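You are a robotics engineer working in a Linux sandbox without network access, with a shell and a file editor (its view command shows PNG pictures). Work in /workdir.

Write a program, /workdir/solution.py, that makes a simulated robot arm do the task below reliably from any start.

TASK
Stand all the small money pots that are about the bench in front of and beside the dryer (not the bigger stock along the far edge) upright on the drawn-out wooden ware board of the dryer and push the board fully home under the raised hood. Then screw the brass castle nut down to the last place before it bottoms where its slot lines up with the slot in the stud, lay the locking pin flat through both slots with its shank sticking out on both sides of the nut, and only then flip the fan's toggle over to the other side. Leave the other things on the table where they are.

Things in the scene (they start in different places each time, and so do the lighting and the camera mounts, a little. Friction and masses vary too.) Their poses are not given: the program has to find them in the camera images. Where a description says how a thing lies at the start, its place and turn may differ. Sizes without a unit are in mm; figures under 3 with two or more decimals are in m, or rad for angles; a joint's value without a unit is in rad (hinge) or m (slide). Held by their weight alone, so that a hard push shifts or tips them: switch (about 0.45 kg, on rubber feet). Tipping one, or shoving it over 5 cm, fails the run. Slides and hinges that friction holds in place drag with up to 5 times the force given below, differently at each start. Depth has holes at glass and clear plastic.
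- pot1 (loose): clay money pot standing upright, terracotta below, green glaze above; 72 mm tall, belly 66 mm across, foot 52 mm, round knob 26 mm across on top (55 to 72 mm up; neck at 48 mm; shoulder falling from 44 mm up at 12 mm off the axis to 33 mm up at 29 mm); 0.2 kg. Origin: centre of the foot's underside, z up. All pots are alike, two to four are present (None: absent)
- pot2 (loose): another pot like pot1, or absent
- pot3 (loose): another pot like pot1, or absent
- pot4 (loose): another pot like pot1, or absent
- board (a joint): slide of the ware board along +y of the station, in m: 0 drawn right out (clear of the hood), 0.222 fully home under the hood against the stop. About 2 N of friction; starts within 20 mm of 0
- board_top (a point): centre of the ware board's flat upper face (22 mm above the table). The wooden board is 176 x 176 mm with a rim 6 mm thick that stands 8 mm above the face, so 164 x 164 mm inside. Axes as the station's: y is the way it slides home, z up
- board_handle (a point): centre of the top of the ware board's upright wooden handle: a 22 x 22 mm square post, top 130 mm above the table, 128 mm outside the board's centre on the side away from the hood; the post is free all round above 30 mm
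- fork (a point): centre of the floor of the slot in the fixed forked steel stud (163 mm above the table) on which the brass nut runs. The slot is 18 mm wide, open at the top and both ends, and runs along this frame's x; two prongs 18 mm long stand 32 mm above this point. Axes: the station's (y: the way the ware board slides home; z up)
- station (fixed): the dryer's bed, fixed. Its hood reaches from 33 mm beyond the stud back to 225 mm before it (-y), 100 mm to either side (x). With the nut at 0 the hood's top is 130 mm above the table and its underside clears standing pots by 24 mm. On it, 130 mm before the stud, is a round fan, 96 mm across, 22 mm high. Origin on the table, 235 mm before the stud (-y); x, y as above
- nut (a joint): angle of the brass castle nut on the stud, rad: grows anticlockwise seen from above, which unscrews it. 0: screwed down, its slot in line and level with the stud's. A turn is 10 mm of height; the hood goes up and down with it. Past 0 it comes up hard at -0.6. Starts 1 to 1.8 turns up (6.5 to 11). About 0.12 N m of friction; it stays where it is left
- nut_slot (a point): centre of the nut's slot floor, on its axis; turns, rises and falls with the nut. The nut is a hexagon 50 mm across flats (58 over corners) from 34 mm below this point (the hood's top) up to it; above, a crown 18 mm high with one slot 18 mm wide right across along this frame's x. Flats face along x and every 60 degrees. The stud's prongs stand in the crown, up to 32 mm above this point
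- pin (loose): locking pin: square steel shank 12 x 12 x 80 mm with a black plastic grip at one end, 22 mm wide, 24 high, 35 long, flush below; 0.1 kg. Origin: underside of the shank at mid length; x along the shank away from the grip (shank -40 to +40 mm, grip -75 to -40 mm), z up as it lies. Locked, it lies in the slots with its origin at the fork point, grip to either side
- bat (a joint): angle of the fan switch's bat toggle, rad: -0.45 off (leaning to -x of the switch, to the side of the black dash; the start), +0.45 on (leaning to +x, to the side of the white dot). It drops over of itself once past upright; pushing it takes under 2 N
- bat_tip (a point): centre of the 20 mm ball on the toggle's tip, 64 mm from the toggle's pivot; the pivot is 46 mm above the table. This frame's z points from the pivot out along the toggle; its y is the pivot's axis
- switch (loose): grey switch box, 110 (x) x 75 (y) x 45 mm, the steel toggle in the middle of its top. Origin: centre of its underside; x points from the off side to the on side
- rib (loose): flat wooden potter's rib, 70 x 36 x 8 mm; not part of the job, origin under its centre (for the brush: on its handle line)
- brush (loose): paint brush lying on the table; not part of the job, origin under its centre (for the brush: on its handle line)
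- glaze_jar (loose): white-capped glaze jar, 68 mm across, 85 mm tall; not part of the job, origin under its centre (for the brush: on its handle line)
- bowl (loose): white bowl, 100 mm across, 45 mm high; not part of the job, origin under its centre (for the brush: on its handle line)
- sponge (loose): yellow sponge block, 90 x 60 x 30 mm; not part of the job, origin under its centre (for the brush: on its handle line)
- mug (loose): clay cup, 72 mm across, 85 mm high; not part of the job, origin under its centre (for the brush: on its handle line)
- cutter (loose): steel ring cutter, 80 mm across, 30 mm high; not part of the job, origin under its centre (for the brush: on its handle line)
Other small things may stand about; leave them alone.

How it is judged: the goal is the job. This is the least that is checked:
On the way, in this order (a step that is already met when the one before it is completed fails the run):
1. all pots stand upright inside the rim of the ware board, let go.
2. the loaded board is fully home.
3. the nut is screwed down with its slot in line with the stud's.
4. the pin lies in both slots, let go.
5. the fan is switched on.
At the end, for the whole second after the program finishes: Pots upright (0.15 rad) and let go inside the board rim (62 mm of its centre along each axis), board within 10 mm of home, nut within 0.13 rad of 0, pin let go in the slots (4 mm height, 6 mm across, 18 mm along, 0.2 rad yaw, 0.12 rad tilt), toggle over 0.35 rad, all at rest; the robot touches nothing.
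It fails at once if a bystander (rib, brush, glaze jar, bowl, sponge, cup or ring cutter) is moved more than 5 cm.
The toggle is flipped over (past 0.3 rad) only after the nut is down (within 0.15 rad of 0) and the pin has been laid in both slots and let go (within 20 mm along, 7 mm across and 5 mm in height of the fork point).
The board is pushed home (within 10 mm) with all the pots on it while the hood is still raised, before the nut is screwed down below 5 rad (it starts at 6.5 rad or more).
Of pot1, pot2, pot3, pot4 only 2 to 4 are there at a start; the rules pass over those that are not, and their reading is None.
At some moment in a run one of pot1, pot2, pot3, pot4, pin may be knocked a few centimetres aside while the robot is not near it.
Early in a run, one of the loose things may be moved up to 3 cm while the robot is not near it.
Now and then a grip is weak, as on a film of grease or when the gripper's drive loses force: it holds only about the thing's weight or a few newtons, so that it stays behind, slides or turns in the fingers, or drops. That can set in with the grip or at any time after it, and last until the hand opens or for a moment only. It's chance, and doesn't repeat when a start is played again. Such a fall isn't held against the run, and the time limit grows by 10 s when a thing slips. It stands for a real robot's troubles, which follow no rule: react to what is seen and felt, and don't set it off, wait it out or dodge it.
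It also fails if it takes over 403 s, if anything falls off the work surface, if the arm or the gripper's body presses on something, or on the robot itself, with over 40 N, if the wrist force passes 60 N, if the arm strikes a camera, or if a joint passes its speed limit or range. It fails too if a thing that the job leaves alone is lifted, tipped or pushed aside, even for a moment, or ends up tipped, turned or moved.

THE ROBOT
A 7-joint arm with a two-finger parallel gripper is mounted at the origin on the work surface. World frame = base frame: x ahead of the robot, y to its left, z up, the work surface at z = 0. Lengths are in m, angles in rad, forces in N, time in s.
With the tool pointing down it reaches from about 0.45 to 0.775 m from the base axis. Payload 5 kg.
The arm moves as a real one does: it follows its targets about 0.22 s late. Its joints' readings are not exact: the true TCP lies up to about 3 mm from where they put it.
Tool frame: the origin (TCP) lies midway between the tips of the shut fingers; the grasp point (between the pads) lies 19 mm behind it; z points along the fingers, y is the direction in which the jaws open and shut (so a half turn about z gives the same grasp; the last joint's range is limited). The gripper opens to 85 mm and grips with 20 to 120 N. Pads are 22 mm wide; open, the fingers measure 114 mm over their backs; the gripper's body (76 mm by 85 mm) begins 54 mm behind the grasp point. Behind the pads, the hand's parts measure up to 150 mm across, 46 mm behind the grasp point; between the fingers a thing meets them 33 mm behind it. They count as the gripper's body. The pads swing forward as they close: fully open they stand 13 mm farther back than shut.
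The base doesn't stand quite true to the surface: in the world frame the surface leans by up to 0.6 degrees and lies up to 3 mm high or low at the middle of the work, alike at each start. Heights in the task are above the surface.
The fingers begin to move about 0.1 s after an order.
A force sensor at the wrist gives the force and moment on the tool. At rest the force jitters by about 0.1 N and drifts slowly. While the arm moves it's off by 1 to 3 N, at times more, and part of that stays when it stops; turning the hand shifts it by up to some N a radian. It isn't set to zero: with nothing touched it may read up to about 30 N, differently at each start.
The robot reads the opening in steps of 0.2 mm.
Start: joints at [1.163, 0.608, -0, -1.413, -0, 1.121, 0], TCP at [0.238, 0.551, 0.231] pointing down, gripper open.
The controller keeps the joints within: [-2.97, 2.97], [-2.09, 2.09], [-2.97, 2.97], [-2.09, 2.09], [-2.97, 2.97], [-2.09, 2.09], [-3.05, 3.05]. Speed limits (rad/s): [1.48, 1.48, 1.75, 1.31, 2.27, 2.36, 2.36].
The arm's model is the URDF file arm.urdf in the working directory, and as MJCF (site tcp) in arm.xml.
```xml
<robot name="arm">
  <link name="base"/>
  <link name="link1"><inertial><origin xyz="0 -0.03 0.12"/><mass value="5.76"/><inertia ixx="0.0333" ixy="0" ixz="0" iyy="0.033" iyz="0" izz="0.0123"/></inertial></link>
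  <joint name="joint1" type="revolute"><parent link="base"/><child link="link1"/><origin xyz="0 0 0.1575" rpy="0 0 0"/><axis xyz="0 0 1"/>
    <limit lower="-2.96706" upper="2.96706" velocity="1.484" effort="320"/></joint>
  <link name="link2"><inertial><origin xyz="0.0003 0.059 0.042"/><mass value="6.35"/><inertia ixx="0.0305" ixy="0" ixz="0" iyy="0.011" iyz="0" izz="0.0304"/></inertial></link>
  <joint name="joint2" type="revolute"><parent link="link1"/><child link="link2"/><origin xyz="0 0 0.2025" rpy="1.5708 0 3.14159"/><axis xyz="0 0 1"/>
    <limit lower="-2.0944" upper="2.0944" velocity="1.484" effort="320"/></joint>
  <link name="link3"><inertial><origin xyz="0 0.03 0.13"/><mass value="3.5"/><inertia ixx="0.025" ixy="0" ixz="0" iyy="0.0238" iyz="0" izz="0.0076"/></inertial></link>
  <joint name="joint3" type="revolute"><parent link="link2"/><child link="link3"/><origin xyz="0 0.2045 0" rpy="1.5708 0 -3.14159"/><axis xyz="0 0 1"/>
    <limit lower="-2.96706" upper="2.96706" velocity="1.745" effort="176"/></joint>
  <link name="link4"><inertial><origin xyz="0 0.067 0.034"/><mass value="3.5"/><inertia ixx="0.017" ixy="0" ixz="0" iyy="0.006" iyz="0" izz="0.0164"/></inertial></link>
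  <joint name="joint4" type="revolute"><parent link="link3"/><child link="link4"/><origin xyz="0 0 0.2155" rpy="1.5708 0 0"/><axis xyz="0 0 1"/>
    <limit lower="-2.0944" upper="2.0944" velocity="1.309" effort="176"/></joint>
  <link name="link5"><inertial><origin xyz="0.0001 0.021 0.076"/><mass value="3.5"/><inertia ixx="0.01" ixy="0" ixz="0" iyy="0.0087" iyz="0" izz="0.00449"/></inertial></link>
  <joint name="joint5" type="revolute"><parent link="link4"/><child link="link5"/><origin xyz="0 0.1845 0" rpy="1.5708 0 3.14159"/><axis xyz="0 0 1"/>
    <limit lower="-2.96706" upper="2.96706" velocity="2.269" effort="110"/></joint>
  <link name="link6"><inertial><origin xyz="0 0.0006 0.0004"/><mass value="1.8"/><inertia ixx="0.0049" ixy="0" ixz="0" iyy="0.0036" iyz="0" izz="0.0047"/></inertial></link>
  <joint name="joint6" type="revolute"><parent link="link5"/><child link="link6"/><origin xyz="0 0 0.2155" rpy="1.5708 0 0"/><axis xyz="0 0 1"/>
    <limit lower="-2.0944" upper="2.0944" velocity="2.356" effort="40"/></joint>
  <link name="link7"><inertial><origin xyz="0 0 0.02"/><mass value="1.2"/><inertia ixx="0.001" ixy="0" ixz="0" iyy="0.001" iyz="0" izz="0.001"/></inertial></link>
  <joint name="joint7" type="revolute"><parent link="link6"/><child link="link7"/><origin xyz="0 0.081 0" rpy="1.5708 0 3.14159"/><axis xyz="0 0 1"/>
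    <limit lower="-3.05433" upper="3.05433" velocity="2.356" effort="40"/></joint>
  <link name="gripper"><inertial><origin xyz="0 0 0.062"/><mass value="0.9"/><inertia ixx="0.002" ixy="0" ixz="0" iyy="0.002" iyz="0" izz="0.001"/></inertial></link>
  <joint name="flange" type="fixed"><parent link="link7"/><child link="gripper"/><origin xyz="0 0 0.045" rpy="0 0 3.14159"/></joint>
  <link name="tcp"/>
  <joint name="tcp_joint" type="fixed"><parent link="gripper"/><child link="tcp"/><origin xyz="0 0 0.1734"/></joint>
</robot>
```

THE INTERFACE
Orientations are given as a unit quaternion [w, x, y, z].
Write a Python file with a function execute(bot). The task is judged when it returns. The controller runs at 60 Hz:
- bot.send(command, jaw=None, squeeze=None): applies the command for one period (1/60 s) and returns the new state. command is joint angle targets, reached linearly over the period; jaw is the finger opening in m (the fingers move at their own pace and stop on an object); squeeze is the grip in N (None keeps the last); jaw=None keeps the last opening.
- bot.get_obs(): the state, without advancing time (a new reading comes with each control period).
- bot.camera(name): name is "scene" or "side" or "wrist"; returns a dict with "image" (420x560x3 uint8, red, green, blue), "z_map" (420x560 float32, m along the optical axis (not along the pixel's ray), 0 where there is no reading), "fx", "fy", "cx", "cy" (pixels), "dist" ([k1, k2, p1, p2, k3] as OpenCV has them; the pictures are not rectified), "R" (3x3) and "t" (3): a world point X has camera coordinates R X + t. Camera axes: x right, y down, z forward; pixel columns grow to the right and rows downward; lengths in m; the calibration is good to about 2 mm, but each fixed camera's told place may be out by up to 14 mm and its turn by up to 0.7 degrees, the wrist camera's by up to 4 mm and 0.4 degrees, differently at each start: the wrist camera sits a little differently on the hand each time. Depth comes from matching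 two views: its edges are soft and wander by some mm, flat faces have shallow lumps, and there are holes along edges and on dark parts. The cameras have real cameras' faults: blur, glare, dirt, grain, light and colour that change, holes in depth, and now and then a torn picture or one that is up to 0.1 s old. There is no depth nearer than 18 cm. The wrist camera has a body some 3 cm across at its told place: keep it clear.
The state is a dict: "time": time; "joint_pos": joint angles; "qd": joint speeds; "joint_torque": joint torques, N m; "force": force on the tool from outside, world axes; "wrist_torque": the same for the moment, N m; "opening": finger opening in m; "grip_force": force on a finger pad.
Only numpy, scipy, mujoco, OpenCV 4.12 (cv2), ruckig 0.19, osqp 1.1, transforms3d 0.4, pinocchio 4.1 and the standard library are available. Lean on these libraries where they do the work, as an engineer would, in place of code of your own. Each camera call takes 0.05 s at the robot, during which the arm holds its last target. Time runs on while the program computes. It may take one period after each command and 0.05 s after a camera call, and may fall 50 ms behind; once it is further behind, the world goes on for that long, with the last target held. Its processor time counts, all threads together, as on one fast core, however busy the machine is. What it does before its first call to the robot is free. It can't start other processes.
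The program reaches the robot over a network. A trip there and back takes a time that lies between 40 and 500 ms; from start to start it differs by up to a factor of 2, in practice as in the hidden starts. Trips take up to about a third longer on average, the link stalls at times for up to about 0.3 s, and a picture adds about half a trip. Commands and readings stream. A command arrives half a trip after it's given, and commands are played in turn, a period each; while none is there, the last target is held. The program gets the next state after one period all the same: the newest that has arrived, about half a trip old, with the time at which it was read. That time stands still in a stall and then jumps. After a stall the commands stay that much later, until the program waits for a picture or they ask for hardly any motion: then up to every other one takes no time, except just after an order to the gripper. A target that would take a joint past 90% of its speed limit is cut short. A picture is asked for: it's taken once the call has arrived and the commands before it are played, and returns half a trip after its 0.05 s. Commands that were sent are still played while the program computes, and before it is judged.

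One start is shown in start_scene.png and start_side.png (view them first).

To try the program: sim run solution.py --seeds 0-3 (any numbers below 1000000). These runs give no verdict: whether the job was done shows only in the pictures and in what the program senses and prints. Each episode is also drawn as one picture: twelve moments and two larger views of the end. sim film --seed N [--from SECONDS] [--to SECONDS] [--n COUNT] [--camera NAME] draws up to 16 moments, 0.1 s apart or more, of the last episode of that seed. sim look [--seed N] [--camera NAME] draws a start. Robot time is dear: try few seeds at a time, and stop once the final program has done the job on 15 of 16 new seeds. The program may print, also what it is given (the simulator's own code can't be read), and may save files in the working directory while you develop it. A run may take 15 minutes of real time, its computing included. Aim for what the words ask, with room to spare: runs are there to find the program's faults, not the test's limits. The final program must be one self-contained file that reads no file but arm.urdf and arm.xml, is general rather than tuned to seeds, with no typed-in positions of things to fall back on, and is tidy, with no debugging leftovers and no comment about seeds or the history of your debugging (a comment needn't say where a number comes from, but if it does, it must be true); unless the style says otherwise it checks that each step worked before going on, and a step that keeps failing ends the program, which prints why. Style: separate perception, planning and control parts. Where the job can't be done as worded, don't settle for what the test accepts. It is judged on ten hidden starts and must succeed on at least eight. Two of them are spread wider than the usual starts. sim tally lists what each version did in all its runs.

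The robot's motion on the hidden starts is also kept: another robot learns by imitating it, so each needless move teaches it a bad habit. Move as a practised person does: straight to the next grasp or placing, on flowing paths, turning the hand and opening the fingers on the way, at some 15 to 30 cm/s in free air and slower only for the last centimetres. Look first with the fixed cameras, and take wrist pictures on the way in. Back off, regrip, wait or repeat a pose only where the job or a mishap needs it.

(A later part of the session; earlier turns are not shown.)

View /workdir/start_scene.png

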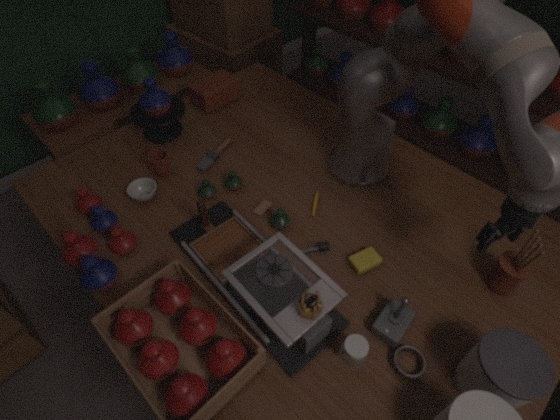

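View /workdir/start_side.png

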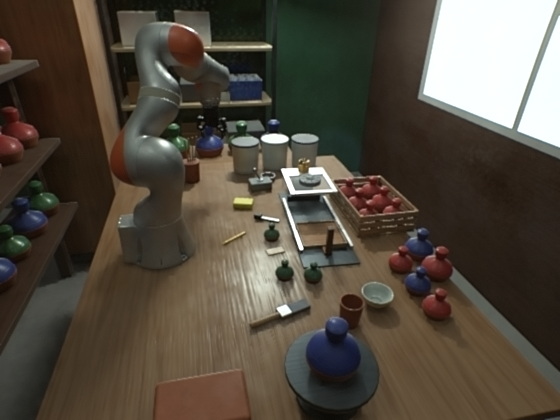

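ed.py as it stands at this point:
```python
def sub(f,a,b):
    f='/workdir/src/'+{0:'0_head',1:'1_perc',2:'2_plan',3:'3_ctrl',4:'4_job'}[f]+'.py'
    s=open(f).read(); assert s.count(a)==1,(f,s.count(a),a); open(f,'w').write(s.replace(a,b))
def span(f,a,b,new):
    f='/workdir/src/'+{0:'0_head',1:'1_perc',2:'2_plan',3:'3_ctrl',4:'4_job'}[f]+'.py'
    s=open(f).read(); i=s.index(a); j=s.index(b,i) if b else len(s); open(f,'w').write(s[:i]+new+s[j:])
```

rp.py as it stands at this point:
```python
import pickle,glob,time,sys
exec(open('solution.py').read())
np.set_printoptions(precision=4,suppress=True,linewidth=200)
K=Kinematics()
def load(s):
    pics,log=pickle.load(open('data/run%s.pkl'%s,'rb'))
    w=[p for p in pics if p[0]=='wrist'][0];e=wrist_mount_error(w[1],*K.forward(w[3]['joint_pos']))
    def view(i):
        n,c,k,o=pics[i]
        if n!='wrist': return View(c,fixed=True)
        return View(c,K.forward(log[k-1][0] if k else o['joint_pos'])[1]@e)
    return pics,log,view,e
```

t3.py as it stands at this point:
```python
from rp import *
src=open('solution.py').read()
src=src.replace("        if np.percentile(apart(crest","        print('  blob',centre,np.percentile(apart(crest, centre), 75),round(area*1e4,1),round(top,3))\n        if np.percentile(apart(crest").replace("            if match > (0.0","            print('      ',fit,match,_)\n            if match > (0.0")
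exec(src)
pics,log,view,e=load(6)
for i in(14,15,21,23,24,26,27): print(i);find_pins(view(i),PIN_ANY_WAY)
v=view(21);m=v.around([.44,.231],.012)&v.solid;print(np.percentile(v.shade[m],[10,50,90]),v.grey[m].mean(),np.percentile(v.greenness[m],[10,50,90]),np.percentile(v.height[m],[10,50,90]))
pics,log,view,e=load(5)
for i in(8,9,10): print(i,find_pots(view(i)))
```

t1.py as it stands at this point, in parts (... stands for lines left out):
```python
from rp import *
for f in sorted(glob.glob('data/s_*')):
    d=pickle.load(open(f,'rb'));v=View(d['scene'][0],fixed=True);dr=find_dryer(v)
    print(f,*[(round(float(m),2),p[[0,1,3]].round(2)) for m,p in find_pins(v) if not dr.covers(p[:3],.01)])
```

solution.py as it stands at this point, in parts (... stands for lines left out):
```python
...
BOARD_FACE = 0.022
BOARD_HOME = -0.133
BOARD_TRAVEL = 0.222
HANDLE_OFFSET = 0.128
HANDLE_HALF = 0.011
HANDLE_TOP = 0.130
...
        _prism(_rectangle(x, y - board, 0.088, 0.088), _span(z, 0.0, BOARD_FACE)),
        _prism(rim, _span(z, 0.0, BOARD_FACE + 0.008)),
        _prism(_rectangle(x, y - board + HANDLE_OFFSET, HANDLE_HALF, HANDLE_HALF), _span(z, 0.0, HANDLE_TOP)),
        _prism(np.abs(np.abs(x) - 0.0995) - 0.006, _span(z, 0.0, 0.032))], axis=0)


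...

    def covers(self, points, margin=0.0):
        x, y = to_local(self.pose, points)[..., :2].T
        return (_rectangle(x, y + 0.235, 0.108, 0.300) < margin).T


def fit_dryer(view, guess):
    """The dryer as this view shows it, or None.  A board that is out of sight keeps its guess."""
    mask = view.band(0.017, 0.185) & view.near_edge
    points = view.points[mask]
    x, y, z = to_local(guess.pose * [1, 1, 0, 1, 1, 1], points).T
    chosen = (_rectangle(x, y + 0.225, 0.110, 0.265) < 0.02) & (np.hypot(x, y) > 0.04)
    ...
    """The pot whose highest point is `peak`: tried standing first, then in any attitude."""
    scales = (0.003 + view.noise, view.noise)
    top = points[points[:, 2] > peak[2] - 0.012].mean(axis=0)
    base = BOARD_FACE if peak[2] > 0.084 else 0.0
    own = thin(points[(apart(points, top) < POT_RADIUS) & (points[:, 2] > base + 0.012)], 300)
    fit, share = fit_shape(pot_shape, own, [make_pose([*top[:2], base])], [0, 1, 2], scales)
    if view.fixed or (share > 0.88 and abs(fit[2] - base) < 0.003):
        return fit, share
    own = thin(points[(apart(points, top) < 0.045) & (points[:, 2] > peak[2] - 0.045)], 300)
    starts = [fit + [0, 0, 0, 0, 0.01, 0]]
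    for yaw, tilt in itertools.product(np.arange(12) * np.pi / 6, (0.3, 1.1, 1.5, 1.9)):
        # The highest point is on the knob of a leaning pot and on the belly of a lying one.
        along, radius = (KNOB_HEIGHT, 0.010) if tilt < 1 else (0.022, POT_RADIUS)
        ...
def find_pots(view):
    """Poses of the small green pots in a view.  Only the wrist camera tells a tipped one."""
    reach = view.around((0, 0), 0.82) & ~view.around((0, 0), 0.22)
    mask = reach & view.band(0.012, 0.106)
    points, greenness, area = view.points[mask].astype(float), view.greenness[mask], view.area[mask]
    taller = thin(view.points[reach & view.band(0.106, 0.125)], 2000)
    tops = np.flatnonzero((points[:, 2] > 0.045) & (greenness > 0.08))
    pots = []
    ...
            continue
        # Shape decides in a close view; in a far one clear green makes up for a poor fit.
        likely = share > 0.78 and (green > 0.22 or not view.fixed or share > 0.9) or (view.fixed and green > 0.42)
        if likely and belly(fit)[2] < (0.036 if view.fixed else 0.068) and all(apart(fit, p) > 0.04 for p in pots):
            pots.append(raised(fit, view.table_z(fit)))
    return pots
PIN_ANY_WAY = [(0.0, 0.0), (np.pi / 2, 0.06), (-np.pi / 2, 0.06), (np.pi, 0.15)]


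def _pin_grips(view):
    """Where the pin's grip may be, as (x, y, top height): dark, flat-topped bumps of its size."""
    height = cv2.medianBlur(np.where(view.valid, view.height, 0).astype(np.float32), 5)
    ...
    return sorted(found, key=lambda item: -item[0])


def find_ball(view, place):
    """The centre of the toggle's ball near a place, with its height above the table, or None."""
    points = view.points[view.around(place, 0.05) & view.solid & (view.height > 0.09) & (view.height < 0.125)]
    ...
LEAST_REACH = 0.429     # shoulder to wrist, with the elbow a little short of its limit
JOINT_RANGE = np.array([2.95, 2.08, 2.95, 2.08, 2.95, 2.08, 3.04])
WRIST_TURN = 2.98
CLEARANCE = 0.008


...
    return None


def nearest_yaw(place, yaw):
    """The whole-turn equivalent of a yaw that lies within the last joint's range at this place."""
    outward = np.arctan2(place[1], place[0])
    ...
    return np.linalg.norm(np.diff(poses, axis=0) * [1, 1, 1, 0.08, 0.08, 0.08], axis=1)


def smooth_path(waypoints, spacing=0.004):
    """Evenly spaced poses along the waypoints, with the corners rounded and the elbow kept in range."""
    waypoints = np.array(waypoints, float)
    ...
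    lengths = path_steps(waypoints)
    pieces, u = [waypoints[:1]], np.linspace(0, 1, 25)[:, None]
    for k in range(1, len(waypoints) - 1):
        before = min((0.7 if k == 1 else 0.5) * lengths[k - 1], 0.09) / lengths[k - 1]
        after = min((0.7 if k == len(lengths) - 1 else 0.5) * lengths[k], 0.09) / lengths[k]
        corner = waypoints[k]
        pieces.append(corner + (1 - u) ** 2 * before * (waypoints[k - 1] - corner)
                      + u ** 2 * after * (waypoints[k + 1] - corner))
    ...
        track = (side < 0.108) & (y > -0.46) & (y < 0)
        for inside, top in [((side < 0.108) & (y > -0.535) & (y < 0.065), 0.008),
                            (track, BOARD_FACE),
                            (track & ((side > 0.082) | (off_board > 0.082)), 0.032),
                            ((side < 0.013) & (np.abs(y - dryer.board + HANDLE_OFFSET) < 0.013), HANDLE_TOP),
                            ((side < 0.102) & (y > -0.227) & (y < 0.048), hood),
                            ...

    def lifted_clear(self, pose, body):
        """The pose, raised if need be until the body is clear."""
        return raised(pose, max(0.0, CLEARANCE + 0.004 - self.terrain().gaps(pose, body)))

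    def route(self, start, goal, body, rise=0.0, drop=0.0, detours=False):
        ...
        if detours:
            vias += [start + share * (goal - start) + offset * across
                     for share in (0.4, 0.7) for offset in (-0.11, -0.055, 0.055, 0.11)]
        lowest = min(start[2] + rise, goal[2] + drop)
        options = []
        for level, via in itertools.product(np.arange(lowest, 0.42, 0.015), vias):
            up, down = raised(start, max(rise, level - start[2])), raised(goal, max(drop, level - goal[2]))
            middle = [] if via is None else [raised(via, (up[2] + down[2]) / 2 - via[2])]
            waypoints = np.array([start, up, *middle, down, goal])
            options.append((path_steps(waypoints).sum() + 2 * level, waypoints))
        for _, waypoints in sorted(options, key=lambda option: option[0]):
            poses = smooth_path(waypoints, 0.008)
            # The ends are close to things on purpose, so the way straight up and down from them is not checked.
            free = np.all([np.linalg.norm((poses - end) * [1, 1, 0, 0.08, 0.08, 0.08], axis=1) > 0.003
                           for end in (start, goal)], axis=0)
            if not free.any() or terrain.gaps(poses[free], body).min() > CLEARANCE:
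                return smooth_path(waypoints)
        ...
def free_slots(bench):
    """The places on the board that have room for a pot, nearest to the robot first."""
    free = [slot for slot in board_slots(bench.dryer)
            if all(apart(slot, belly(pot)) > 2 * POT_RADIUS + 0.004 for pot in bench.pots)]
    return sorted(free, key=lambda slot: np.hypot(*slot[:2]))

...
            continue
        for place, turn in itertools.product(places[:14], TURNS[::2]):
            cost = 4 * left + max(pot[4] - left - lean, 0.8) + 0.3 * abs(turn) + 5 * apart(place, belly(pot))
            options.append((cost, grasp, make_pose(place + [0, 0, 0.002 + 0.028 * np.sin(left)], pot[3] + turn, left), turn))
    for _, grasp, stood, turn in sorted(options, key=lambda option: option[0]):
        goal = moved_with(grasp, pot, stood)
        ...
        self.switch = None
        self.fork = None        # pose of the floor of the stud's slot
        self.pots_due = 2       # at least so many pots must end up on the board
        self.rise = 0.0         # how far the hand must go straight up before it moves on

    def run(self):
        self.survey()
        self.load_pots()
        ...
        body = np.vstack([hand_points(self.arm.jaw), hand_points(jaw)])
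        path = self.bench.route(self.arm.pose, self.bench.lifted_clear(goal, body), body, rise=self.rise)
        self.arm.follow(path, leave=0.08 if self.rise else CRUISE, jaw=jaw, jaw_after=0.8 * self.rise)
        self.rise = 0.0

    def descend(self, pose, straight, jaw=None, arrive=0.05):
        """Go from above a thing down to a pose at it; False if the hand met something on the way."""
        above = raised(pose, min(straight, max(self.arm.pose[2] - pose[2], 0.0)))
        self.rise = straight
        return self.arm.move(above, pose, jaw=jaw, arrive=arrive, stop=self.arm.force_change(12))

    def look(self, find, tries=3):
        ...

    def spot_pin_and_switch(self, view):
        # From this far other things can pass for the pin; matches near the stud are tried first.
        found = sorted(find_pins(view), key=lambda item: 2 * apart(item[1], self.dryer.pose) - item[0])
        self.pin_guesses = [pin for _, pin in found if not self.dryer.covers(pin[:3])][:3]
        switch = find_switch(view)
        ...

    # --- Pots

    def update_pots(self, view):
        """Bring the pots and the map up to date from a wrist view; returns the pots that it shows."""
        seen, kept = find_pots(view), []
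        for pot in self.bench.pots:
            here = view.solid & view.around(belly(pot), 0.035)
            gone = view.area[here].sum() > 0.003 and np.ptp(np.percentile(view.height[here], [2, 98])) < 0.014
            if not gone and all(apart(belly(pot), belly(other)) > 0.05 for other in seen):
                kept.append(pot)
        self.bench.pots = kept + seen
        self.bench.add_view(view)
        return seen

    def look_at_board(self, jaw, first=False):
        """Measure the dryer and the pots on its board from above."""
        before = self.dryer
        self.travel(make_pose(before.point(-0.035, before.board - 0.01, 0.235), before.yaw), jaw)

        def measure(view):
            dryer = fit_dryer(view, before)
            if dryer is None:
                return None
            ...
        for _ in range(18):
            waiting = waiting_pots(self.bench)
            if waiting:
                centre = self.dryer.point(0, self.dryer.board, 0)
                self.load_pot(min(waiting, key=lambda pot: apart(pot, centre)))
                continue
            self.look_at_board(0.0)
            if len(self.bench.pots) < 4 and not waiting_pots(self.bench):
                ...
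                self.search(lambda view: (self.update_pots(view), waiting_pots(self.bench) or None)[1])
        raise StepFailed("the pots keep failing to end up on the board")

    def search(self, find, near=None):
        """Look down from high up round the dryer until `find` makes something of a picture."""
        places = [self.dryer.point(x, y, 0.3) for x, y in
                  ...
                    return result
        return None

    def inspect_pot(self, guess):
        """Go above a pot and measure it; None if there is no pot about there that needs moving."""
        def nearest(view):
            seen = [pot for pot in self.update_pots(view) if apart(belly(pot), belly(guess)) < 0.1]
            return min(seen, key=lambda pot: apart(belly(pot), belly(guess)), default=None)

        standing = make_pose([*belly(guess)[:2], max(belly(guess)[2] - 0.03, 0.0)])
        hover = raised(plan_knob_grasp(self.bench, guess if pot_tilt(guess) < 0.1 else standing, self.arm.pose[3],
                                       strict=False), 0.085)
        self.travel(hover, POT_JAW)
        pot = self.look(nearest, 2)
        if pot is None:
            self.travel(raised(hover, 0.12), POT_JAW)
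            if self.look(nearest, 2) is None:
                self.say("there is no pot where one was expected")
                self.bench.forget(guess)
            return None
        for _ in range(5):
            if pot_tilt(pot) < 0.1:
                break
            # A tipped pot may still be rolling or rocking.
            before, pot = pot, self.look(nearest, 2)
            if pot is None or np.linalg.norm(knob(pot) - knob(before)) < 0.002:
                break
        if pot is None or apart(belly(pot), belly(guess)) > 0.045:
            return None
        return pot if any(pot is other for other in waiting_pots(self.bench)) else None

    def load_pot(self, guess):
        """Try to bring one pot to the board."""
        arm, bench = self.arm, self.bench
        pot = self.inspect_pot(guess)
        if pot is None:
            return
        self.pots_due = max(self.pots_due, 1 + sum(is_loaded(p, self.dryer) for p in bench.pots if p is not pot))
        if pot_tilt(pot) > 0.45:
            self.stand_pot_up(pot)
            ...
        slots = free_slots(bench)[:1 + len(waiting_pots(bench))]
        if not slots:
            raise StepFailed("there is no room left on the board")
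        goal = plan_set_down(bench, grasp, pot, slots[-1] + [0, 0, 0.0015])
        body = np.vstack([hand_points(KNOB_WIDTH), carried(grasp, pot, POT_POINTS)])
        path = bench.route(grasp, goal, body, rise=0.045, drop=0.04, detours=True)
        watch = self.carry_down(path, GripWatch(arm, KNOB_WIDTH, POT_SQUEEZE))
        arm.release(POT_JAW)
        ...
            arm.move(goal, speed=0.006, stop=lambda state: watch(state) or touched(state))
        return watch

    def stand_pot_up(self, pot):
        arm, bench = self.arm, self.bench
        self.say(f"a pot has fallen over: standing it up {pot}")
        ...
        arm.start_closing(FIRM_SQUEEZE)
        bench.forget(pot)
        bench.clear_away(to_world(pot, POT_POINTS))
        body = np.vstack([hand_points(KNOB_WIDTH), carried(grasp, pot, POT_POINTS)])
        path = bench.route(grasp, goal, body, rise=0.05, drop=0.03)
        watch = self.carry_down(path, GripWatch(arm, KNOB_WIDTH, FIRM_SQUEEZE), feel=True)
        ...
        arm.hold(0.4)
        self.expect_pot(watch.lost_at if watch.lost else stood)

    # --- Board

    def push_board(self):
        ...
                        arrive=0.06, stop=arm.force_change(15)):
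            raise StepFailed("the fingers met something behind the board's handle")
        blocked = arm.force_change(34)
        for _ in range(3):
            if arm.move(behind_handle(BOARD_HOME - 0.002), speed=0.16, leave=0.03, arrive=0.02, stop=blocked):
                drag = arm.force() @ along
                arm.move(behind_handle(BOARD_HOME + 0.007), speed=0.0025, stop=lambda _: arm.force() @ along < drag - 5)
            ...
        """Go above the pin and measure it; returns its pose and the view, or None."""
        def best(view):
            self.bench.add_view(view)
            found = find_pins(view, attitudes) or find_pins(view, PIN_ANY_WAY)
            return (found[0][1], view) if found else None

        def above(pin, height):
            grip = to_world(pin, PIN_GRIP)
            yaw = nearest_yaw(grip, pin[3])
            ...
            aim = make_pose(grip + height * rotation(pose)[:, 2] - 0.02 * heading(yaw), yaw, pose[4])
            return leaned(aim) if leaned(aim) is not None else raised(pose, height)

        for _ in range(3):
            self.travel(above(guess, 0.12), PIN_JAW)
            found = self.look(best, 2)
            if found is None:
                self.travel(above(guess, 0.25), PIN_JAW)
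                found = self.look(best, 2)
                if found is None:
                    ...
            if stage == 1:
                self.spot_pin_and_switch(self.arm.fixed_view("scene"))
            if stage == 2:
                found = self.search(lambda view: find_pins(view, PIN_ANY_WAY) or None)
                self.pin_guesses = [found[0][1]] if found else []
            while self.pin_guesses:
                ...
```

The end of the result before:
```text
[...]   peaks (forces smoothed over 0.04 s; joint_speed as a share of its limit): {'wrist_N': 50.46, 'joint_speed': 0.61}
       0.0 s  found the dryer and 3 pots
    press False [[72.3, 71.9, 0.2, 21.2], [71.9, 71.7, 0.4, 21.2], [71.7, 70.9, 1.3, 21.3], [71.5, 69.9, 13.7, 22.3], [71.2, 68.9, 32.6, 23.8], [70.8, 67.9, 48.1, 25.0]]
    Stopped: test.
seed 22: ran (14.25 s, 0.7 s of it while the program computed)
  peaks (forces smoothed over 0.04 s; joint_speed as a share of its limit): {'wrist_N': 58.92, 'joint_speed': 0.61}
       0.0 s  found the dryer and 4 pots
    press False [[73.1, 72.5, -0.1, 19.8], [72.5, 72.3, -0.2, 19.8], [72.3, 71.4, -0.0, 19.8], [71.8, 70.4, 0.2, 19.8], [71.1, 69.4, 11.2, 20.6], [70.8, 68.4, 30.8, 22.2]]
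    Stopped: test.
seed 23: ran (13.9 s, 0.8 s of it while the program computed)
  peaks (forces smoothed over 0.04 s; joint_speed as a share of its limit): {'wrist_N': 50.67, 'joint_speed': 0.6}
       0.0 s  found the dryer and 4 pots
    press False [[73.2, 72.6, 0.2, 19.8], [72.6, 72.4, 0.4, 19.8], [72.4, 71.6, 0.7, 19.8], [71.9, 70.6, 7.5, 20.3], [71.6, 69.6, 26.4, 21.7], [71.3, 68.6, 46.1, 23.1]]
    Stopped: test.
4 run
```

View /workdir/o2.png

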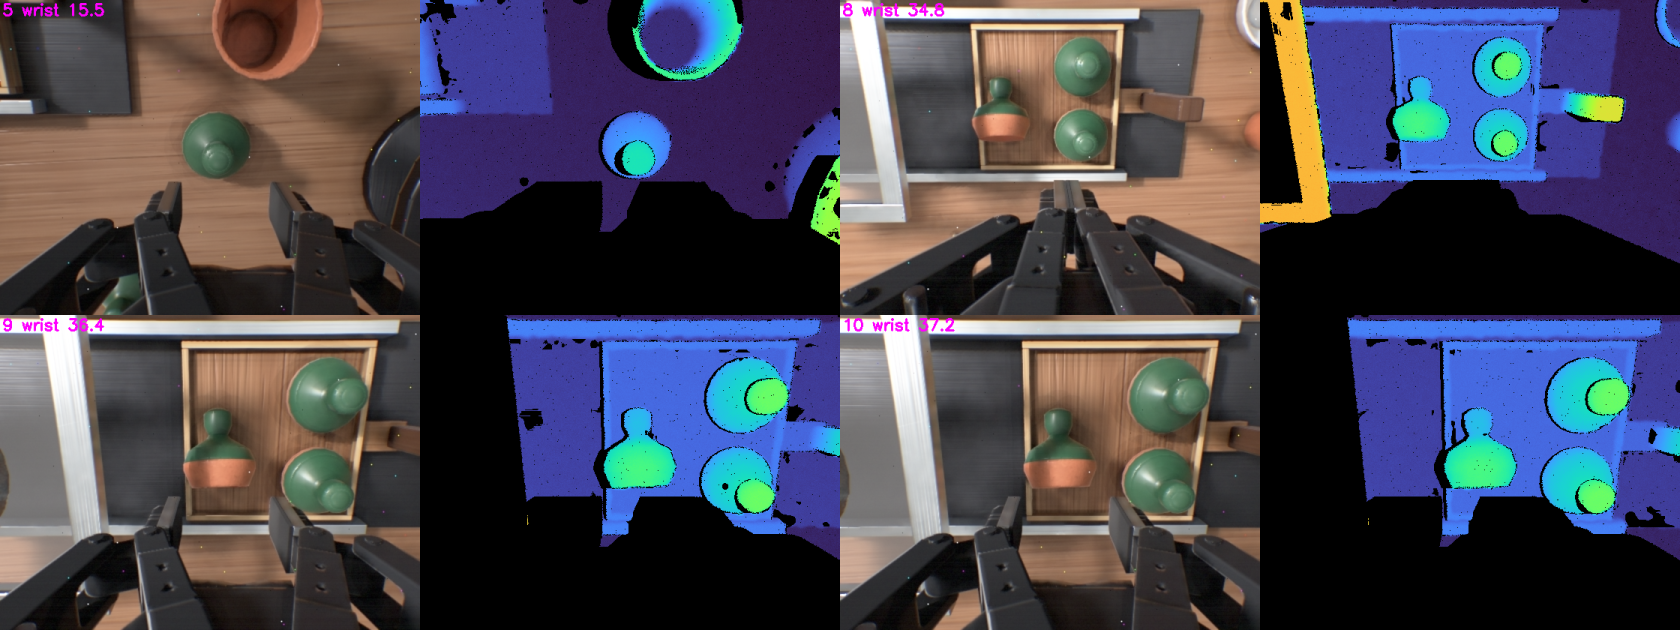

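```bash
cd /workdir; python3 - <<'E'
from ed import *
# ---- perception
sub(1,"_prism(np.abs(np.abs(x) - 0.0995) - 0.006, _span(z, 0.0, 0.032))]","_prism(_rectangle(np.abs(x) - 0.0995, y + 0.243, 0.006, 0.212), _span(z, 0.0, RAIL_TOP))]")
sub(0,"HANDLE_OFFSET =","RAIL_TOP = 0.032\nHANDLE_OFFSET =")
sub(2,"(off_board > 0.082)), 0.032)","(off_board > 0.082)), RAIL_TOP)")
sub(1,"    base = BOARD_FACE if peak[2] > 0.084 else 0.0\n","    base = np.clip(peak[2] - 0.072, 0.0, RAIL_TOP)\n")
sub(1,"if view.fixed or (share > 0.88 and abs(fit[2] - base) < 0.003):","if view.fixed or (share > 0.9 and min(abs(fit[2]), abs(fit[2] - BOARD_FACE)) < 0.003):")
sub(1,"view.band(0.012, 0.106)","view.band(0.012, 0.116)")
sub(1,"view.band(0.106, 0.125)","view.band(0.116, 0.135)")
sub(1,"(0.036 if view.fixed else 0.068)","(0.036 if view.fixed else 0.075)")
sub(1,"""    for yaw, tilt in itertools.product(np.arange(12) * np.pi / 6, (0.3, 1.1, 1.5, 1.9)):""","""    for yaw, tilt in itertools.product(np.arange(12) * np.pi / 6, (0.3, 0.7, 1.1, 1.5, 1.9)):""")
sub(1,"""    starts = [fit + [0, 0, 0, 0, 0.01, 0]]
""","""    starts = [fit + [0, 0, 0, yaw, 0.05, 0] for yaw in (0, np.pi / 2)]
""")
span(1,"def _pin_grips(view):","def find_ball",'''def _pin_grips(view, bumps, height):
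    """Where the pin's grip may be, as (x, y, top height): dark, flat-topped bumps of its size."""
    dark = bumps & (view.height > 0.015) & (view.shade < -0.1)
    if view.fixed:
        dark &= view.height < 0.04
    else:
        dark &= view.grey & (cv2.morphologyEx(height, cv2.MORPH_GRADIENT, np.ones((3, 3), np.uint8)) < 0.002)
    for blob, area in view.blobs(dark, 0.006 if view.fixed else 0.002)[:25]:
        top = np.percentile(blob[:, 2], 85)
        crest = blob[blob[:, 2] > top - 0.005]
        centre = np.median(crest[:, :2], axis=0)
        if np.percentile(apart(crest, centre), 75) < 0.025 and area > 1e-4 and top < (0.032 if view.fixed else 0.22):
            yield np.r_[centre, top]


def _shank_headings(points, grip):
    """The two headings from the grip along which most of the raised points lie."""
    offset = points[:, :2] - grip[:2]
    yaws = np.arange(120) * np.pi / 60
    along, across = (offset @ [np.cos(yaws + turn), np.sin(yaws + turn)] for turn in (0, np.pi / 2))
    support = np.sum((along > 0.022) & (along < 0.1) & (np.abs(across) < 0.008), axis=0)
    first = yaws[support.argmax()]
    rest = support * (np.abs(wrap(yaws - first)) > 0.4)
    return [first] + [yaws[rest.argmax()]] * int(rest.max() > 0.4 * support.max())


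def find_pins(view, dryer, attitudes=PIN_UPRIGHT):
    """Poses at which the pin may lie, as (match, pose), best first."""
    height = cv2.medianBlur(np.where(view.valid, view.height, 0).astype(np.float32), 5)
    near = view.solid & view.around((0, 0), 0.82)
    size = int(0.05 / np.sqrt(np.median(view.area[near]))) | 1
    relief = height - cv2.morphologyEx(height, cv2.MORPH_OPEN, np.ones((size, size), np.uint8))
    raised_up = near & (relief > 0.006)
    raised_up[raised_up] = ~dryer.holds(view.points[raised_up], 0.02 if view.fixed else 0.004)
    found = []
    for grip in _pin_grips(view, raised_up & (relief > 0.015), height):
        mask = view.solid & view.around(grip, 0.115) & (view.height < grip[2] + 0.03)
        stride = max(1, mask.sum() // 6000)
        points, grey = view.points[mask][::stride].astype(float), view.grey[mask][::stride]
        areas, high = view.area[mask][::stride] * stride, raised_up[mask][::stride] & (points[:, 2] > grip[2] - 0.03)
        for yaw, (roll, pitch) in itertools.product(_shank_headings(points[high & grey], grip), attitudes):
            start = make_pose([*grip[:2], 0.012 if view.fixed else grip[2] - 0.012], yaw, pitch, roll)
            start[:3] = to_world(start, -PIN_GRIP)
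            x, y, _ = to_local(make_pose(grip, yaw), points).T
            own = points[high & (x > -0.024) & (x < 0.103) & (np.abs(y) < 0.016) & (grey | view.fixed | (x > 0.03))]
            if len(own) < 15:
                continue
            free = [0, 1, 3] if view.fixed else [0, 1, 2, 3] + [4] * (len(attitudes) > 1)
            fit, share = fit_shape(pin_shape, thin(own, 500), [start], free, (0.003 + view.noise, 0.7 * view.noise))
            match = pin_match(points, areas, grey, fit, 0.001 + 1.25 * view.noise)
            if view.fixed:
                # Too coarse to rule out the end of something longer or wider, so ask for bare table round it.
                around = view.valid & view.around(grip, 0.13)
                gap = pin_shape(to_local(fit, view.points[around] * [1, 1, 0] + [0, 0, 0.006]))
                match -= 3 * np.mean(((view.height[around] > 0.007) & view.grey[around])[(gap > 0.01) & (gap < 0.03)])
            else:
                match -= 1 - share
            if match > (0.0 if view.fixed else 0.3):
                found.append((match, raised(fit, view.table_z(fit))))
    return sorted(found, key=lambda item: -item[0])


''')
sub(1,'''        return (_rectangle(x, y + 0.235, 0.108, 0.300) < margin).T
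''','''        return (_rectangle(x, y + 0.235, 0.108, 0.300) < margin).T

    def holds(self, points, margin):
        """Which of a view's points are on the dryer itself."""
        local = to_local(self.pose * [1, 1, 0, 1, 1, 1], points)
        return (dryer_shape(local, self.board, self.lift) < margin) | (np.hypot(*local[:, :2].T) < 0.028 + margin)
''')
# ---- planning
sub(2,"def nearest_yaw(",'''def viewpoint(target, yaw, distance):
    """A pose, `distance` above a point, from which the wrist camera shows it clear of the fingers."""
    for size, sign in itertools.product(np.arange(0, 0.6, 0.02), (1, -1)):
        pose = make_pose(target, nearest_yaw(target, yaw), sign * size)
        pose[:3] = to_world(pose, [-0.022, 0, distance])
        if reachable(pose):
            return pose
    raise StepFailed(f"the hand cannot get above {np.round(target, 3)}")


def nearest_yaw(''')
sub(2,'''        before = min((0.7 if k == 1 else 0.5) * lengths[k - 1], 0.09) / lengths[k - 1]
        after = min((0.7 if k == len(lengths) - 1 else 0.5) * lengths[k], 0.09) / lengths[k]
''','''        before = min((0.7 if k == 1 else 0.5) * lengths[k - 1], 2 * lengths[k], 0.09) / lengths[k - 1]
        after = min((0.7 if k == len(lengths) - 1 else 0.5) * lengths[k], 2 * lengths[k - 1], 0.09) / lengths[k]
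''')
sub(2,"def smooth_path(waypoints, spacing=0.004):","def smooth_path(waypoints, spacing=0.003):")
span(2,"        lowest = min(start[2]","        for _, waypoints in sorted",'''        lowest = min(start[2] + rise, goal[2] + drop)
        levels = lowest + np.r_[0:0.015:0.003, 0.015:0.35:0.015]
        options = []
        for level, via, glide in itertools.product(levels, vias, (False, True)[:1 + detours]):
            up = raised(start, max(rise, level - start[2]))
            down = raised(goal, drop if glide else max(drop, level - goal[2]))
            middle = [] if via is None else [raised(via, (up[2] + down[2]) / 2 - via[2])]
            waypoints = np.array([start, up, *middle, down, goal])
            options.append((path_steps(waypoints).sum() + up[2] + (1 + 4 * detours) * down[2], waypoints))
''')
sub(2,"smooth_path(waypoints, 0.008)","smooth_path(waypoints, 0.01)")
sub(2,"CLEARANCE = 0.008","CLEARANCE = 0.006")
sub(2,"CLEARANCE + 0.004 -","2 * CLEARANCE -")
sub(2,"if all(apart(slot, belly(pot)) > 2 * POT_RADIUS + 0.004 for pot in bench.pots)]","if all(apart(slot, belly(pot)) > 2 * POT_RADIUS + 0.004 and apart(slot, knob(pot)) > 0.05\n                   for pot in bench.pots)]")
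sub(2,"""                           for end in (start, goal)], axis=0)""","""                           for end in (start, goal)], axis=0) & (apart(poses, goal) > 0.6 * min(drop, 0.013))""")
# ---- job
span(4,"    def update_pots(","    def look_at_board",'''    def update_pots(self, view):
        """Bring the pots and the map up to date from a wrist view; returns the pots that it shows in full."""
        seen, glimpsed, kept = [], [], []
        for pot in find_pots(view):
            if in_plain_sight(view, belly(pot), POT_RADIUS):
                seen.append(pot)
            elif not any(is_loaded(p, self.dryer) and apart(p, belly(pot)) < 0.05 for p in self.bench.pots):
                glimpsed.append(make_pose(belly(pot) - [0, 0, 0.022], pitch=0.2 * (belly(pot)[2] > 0.035)))
        for pot in self.bench.pots:
            here = view.solid & view.around(belly(pot), 0.035)
            gone = view.area[here].sum() > 0.003 and np.ptp(np.percentile(view.height[here], [2, 98])) < 0.014
            if not gone and all(apart(belly(pot), belly(other)) > 0.05 for other in seen + glimpsed):
                kept.append(pot)
        self.bench.pots = kept + glimpsed + seen
        self.bench.add_view(view)
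        self.in_sight = seen
        return seen

''')
sub(4,"        self.rise = 0.0         #","        self.in_sight = []      # pots measured from where the hand now is\n        self.rise = 0.0         #")
sub(4,"        self.rise = 0.0\n\n    def descend","        self.rise, self.in_sight = 0.0, []\n\n    def descend")
sub(4,"        self.rise = straight\n","        self.rise, self.in_sight = straight, []\n")
sub(4,'''                centre = self.dryer.point(0, self.dryer.board, 0)
                self.load_pot(min(waiting, key=lambda pot: apart(pot, centre)))
''','''                # One that is in the way on the dryer comes first, then the nearest.
                self.load_pot(min(waiting, key=lambda pot: (not self.dryer.covers(pot[:3]), apart(pot, self.arm.pose))))
''')
sub(4,"def search(self, find, near=None):","def search(self, find):")
span(4,"    def inspect_pot(","        self.pots_due = max",'''    def inspect_pot(self, guess):
        """Go above a pot and measure it; None if there is no pot about there that needs moving."""
        def nearest(pots):
            return cheapest((apart(belly(p), belly(guess)), p) for p in pots if apart(belly(p), belly(guess)) < 0.07)

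        pot = guess if any(guess is p for p in self.in_sight) and apart(guess, self.arm.pose) < 0.07 else None
        for height in (0.085, 0.16, 0.24):
            if pot is not None:
                break
            standing = make_pose(belly(guess) - [0, 0, 0.022])
            yaw = plan_knob_grasp(self.bench, standing, self.arm.pose[3], strict=False)[3]
            self.travel(viewpoint(knob(standing), yaw, height), POT_JAW)
            pot = self.look(lambda view: nearest(self.update_pots(view)), 1 if height < 0.1 else 2)
            guess = guess if nearest(self.bench.pots) is None else nearest(self.bench.pots)
        if pot is None:
            self.say("there is no pot where one was expected")
            self.bench.forget(guess)
            return None
        for _ in range(6):
            if pot_tilt(pot) < 0.1:
                break
            # A tipped pot may still be rolling or rocking.
            guess, pot = pot, self.look(lambda view: nearest(self.update_pots(view)), 2)
            if pot is None or np.linalg.norm(knob(pot) - knob(guess)) < 0.002:
                break
        return pot if any(pot is other for other in waiting_pots(self.bench)) else None

    def load_pot(self, guess):
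        """Try to bring one pot to the board."""
        arm, bench = self.arm, self.bench
        pot = self.inspect_pot(guess)
        if pot is None:
            return
''')
span(4,"        goal = plan_set_down(bench","    def stand_pot_up",'''        goal = plan_set_down(bench, grasp, pot, slots[-1] + [0, 0, 0.003])
        if self.carry_pot(grasp, pot, goal, POT_SQUEEZE, rise=0.035, drop=0.012):
            self.say("set a pot on the board")
            bench.pots.append(make_pose(slots[-1]))

    def carry_pot(self, grasp, pot, goal, squeeze, rise, drop):
        """Carry the pot on which the fingers are closing to `goal` and let go; False if it fell on the way.

        It is carried low, so that a fall is short.  One that slides in the fingers hangs lower by an
        unknown amount: it is carried higher from there on and felt down.
        """
        arm, bench = self.arm, self.bench
        hand, load = hand_points(KNOB_WIDTH), carried(grasp, pot, POT_POINTS)
        path = bench.route(grasp, goal, np.vstack([hand, load]), rise, drop, detours=True)
        watch = GripWatch(arm, KNOB_WIDTH, squeeze)
        if not watch.lost and not arm.follow(path, leave=0.08, arrive=0.025, stop=lambda s: watch(s) or watch.slipped):
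            arm.hold(0.2)
            if not watch(arm.state):
                self.say("the pot has slid in the fingers")
                above = raised(goal, KNOB_REACH - 0.002)
                if apart(arm.pose, goal) > 0.005:
                    body = np.vstack([hand, load - [0, 0, KNOB_REACH]])
                    arm.follow(bench.route(arm.pose, above, body, 0.0, drop, detours=True), arrive=0.02, stop=watch)
                elif arm.pose[2] > above[2]:
                    arm.move(above, arrive=0.02, stop=watch)
                arm.hold(0.15)
                touched = arm.force_change(4)
                if not watch.lost:
                    arm.move(raised(goal, 0.002), speed=0.0035, stop=lambda state: watch(state) or touched(state))
        arm.release(POT_JAW)
        if watch.lost:
            self.say("the pot slipped from the fingers")
            self.find_fallen_pot(watch.lost_at)
        return not watch.lost

    def find_fallen_pot(self, place):
        """Look for a pot that was let go above a place, farther and farther afield."""
        known = len(self.bench.pots)

        def turned_up(view):
            self.update_pots(view)
            return True if len(self.bench.pots) > known else None

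        self.rise = max(0.135 - self.arm.pose[2], 0.0)
        for height in (0.16, 0.27):
            self.travel(viewpoint(np.r_[place[:2], 0.06], self.arm.pose[3], height), POT_JAW)
            if self.look(turned_up, 2):
                return
        self.spot_pots([self.arm.fixed_view("scene"), self.arm.fixed_view("side")])
        if len(self.bench.pots) <= known and not self.search(turned_up):
            raise StepFailed("a pot fell and cannot be found")

''')
span(4,"        body = np.vstack([hand_points(KNOB_WIDTH), carried(grasp, pot, POT_POINTS)])\n        path = bench.route(grasp, goal, body, rise=0.05","    # --- Board",'''        if self.carry_pot(grasp, pot, goal, FIRM_SQUEEZE, rise=0.05, drop=0.02):
            arm.hold(0.4)
            bench.pots.append(make_pose(stood[:3]))

''')
sub(2,"place + [0, 0, 0.002 + 0.028 * np.sin(left)]","place + [0, 0, 0.007 + 0.028 * np.sin(left)]")
sub(4,"sorted(find_pins(view), key","sorted(find_pins(view, self.dryer), key")
sub(4,"find_pins(view, attitudes) or find_pins(view, PIN_ANY_WAY)","find_pins(view, self.dryer, attitudes) or find_pins(view, self.dryer, PIN_ANY_WAY)")
sub(4,"lambda view: find_pins(view, PIN_ANY_WAY) or None","lambda view: find_pins(view, self.dryer, PIN_ANY_WAY) or None")
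span(4,"        def above(pin, height):","        for _ in range(3):\n            self.travel(above(","")
sub(4,"self.travel(above(guess, 0.12), PIN_JAW)","self.travel(viewpoint(to_world(guess, PIN_GRIP), guess[3], 0.12), PIN_JAW)")
sub(4,"self.travel(above(guess, 0.25), PIN_JAW)","self.travel(viewpoint(to_world(guess, PIN_GRIP), guess[3], 0.25), PIN_JAW)")
E
cat src/[0-4]_*.py > solution.py; sed -i 's/find_pins(v)/find_pins(v,dr)/' t1.py; python3 t1.py | cut -c1-110; cat > t3.py <<'E'
from rp import *
for s,ids in((6,(14,15,17,20,21,23,24,26,27,29)),(3,(11,12,15)),(1,(11,12,13))):
    pics,log,view,e=load(s);dr=find_dryer(view(0));dr=fit_dryer(view(3),dr);dr.lift=0;dr.board=BOARD_HOME
    for i in ids:
        v=view(i);t=time.process_time();r=find_pins(v,dr,PIN_ANY_WAY);print(s,i,*[(round(float(m),2),p.round(3)) for m,p in r[:2]],round(time.process_time()-t,2))
        if s==6 and i in(21,29):
            b=Bench(dr);b.add_view(view(0))
            for k in(14,15,17,20,i): b.add_view(view(k))
            pin=r[0][1];b.clear_away(to_world(pin,PIN_POINTS));g=plan_pin_grasp(b,pin,neighbours(v,pin));print('   ',g)
            q=K.follow(g.pose[None],log[pics[i][2]-1][0])[0]
            try: print('   ',plan_pin_roll(b,K,q,g))
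            except StepFailed as ex: print(ex)
for s,ids in((8,(5,7,9,13,15,17,18)),(5,(8,9,10))):
    pics,log,view,e=load(s)
    for i in ids:
        v=view(i);t=time.process_time();print(s,i,*[(p.round(3),in_plain_sight(v,belly(p),POT_RADIUS)) for p in find_pots(v)],round(time.process_time()-t,2))
E
python3 t3.py
```

```text
data/s_000.pkl (1.0, array([0.45, 0.29, 0.1 ]))
data/s_001.pkl (1.01, array([0.41, 0.24, 5.95])) (0.46, array([ 0.44, -0.4 ,  0.52]))
data/s_002.pkl (0.88, array([0.41, 0.23, 0.19])) (0.02, array([0.55, 0.53, 2.1 ]))
data/s_003.pkl (1.15, array([0.4 , 0.19, 5.66]))
data/s_004.pkl (0.98, array([0.35, 0.27, 0.22])) (0.76, array([ 0.35, -0.53,  0.33])) (0.31, array([ 0.3 , -0.
data/s_005.pkl (1.12, array([0.42, 0.14, 5.65]))
data/s_006.pkl (0.93, array([0.36, 0.3 , 0.16]))
data/s_007.pkl (1.0, array([0.41, 0.18, 5.92]))
data/s_008.pkl (1.0, array([0.43, 0.2 , 6.02])) (0.34, array([ 0.41, -0.4 ,  0.16])) (0.15, array([ 0.35, -0.4
data/s_009.pkl (0.54, array([ 0.44, -0.41,  0.2 ])) (0.15, array([ 0.39, -0.42,  3.14]))
data/s_010.pkl (1.16, array([0.42, 0.14, 5.88]))
data/s_011.pkl (1.04, array([0.44, 0.15, 0.03]))
data/s_012.pkl (0.73, array([0.43, 0.17, 0.38]))
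data/s_013.pkl (0.84, array([0.45, 0.1 , 5.97]))
data/s_014.pkl (0.82, array([0.44, 0.17, 0.04])) (0.31, array([ 0.35, -0.43,  3.82]))
data/s_015.pkl (0.49, array([0.41, 0.14, 0.19])) (0.1, array([ 0.4 , -0.42,  0.12]))
6 14 (0.99, array([ 0.344,  0.314,  0.004,  0.231, -0.002,  0.   ])) (0.61, array([ 0.349,  0.308,  0.012,  0.312,  0.088, -1.571])) 0.04
6 15 (0.78, array([ 0.487,  0.264,  0.017,  0.769, -0.027, -1.571])) (0.65, array([0.484, 0.269, 0.024, 0.74 , 0.033, 3.142])) 0.04
6 17 (0.62, array([ 0.48 ,  0.273,  0.016,  0.625, -0.031,  1.571])) (0.44, array([ 0.489,  0.263,  0.016,  0.749, -0.03 , -1.571])) 0.04
6 20 (0.92, array([ 0.474,  0.273,  0.016,  0.644, -0.03 ,  1.571])) (0.37, array([0.482, 0.268, 0.023, 0.719, 0.033, 3.142])) 0.05
6 21 (0.9, array([ 0.477,  0.273,  0.017,  0.664, -0.032,  1.571])) (0.72, array([ 0.486,  0.263,  0.016,  0.741, -0.032, -1.571])) 0.05
    PinGrasp(pose=array([ 0.4397,  0.2285,  0.0089,  0.664 , -0.2   ,  0.    ]), jaw=0.046, width=0.024, pin=array([ 0.4766,  0.2727,  0.0165,  0.664 , -0.0319,  1.5708]), on_grip=np.True_)
    (array([ 0.4194,  0.2629,  0.0378,  0.7966, -0.1358, -0.9111]), array([0.4566, 0.3073, 0.0055, 0.664 , 0.    , 0.    ]))
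6 23 (0.75, array([ 0.479,  0.274,  0.016,  0.636, -0.034,  1.571])) (0.52, array([0.484, 0.268, 0.023, 0.708, 0.036, 3.142])) 0.16
6 24 (0.79, array([ 0.479,  0.272,  0.016,  0.543, -0.033,  1.571])) (0.61, array([ 0.488,  0.263,  0.016,  0.706, -0.031, -1.571])) 0.1
6 26 (0.81, array([ 0.479,  0.273,  0.016,  0.575, -0.032,  1.571])) (0.48, array([ 0.488,  0.262,  0.016,  0.674, -0.031, -1.571])) 0.04
6 27 (0.82, array([ 0.477,  0.273,  0.016,  0.534, -0.034,  1.571])) (0.63, array([0.482, 0.268, 0.023, 0.579, 0.039, 3.142])) 0.07
6 29 (0.84, array([ 0.477,  0.274,  0.016,  0.515, -0.033,  1.571])) (0.6, array([0.481, 0.268, 0.023, 0.595, 0.03 , 3.142])) 0.04
    PinGrasp(pose=array([ 0.4336,  0.2358,  0.0084,  0.5152, -0.2   ,  0.    ]), jaw=0.046, width=0.024, pin=array([ 0.4767,  0.274 ,  0.0161,  0.5152, -0.0327,  1.5708]), on_grip=np.True_)
there is no room to roll the pin upright
3 11 (0.91, array([ 0.378,  0.274,  0.005,  0.025, -0.002,  0.   ])) (0.49, array([ 0.38 ,  0.28 ,  0.012, -0.009,  0.083,  1.571])) 0.04
3 12 (0.91, array([ 0.379,  0.274,  0.005,  0.036, -0.   ,  0.   ])) (0.53, array([ 0.381,  0.267,  0.012,  0.088,  0.082, -1.571])) 0.04
3 15 (0.91, array([ 0.359,  0.24 ,  0.004,  0.017, -0.001,  0.   ])) (0.43, array([ 0.36 ,  0.232,  0.012,  0.092,  0.081, -1.571])) 0.04
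1 11 0.14
1 12 (0.95, array([0.393, 0.248, 0.003, 5.945, 0.   , 0.   ])) (0.46, array([0.397, 0.255, 0.011, 5.838, 0.085, 1.571])) 0.04
1 13 (0.94, array([ 0.433,  0.247,  0.003,  5.919, -0.001,  0.   ])) (0.52, array([0.438, 0.254, 0.011, 5.843, 0.084, 1.571])) 0.08
8 5 (array([ 0.531, -0.103,  0.031,  0.003,  0.036,  0.   ]), np.False_) 0.06
8 7 (array([ 0.673, -0.157,  0.022,  0.   ,  0.   ,  0.   ]), np.True_) (array([ 0.536, -0.166,  0.037,  0.344,  1.273,  0.   ]), np.False_) 0.06
8 9 (array([ 0.673, -0.157,  0.022,  0.   ,  0.   ,  0.   ]), np.True_) (array([ 0.536, -0.168,  0.037,  0.564,  1.145,  0.   ]), np.False_) 0.06
8 13 (array([ 0.544, -0.164,  0.031, -1.841, -0.015,  0.   ]), np.False_) (array([ 0.674, -0.156,  0.022,  0.   ,  0.   ,  0.   ]), np.True_) 0.05
8 15 (array([ 0.673, -0.156,  0.022,  0.   ,  0.   ,  0.   ]), np.True_) (array([ 0.667, -0.075,  0.022,  0.   ,  0.   ,  0.   ]), np.False_) (array([ 0.553, -0.248,  0.036, -0.557,  1.468,  0.   ]), np.False_) 0.06
8 17 (array([ 0.674, -0.155,  0.022,  0.   ,  0.   ,  0.   ]), np.True_) (array([ 0.667, -0.074,  0.023,  0.   ,  0.   ,  0.   ]), np.False_) (array([ 0.574, -0.268,  0.031,  2.127,  1.155,  0.   ]), np.False_) 0.08
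8 18 (array([ 0.673, -0.155,  0.022,  0.   ,  0.   ,  0.   ]), np.True_) (array([ 0.667, -0.074,  0.023,  0.   ,  0.   ,  0.   ]), np.False_) (array([ 0.574, -0.268,  0.031,  2.142,  1.151,  0.   ]), np.False_) 0.08
5 8 (array([ 0.651, -0.247,  0.02 ,  0.   ,  0.   ,  0.   ]), np.True_) (array([ 0.572, -0.245,  0.02 ,  0.   ,  0.   ,  0.   ]), np.True_) (array([ 0.575, -0.15 ,  0.058,  6.293,  1.892,  0.   ]), np.True_) 0.05
5 9 (array([ 0.652, -0.249,  0.02 ,  1.614,  0.013,  0.   ]), np.True_) (array([ 0.572, -0.246,  0.021,  1.065,  0.009,  0.   ]), np.False_) (array([ 0.576, -0.151,  0.059,  0.001,  1.906,  0.   ]), np.True_) 0.1
5 10 (array([ 0.652, -0.248,  0.02 ,  0.576,  0.009,  0.   ]), np.True_) (array([ 0.572, -0.246,  0.021,  1.71 ,  0.012,  0.   ]), np.False_) (array([ 0.576, -0.151,  0.059,  0.011,  1.901,  0.   ]), np.True_) 0.11
```

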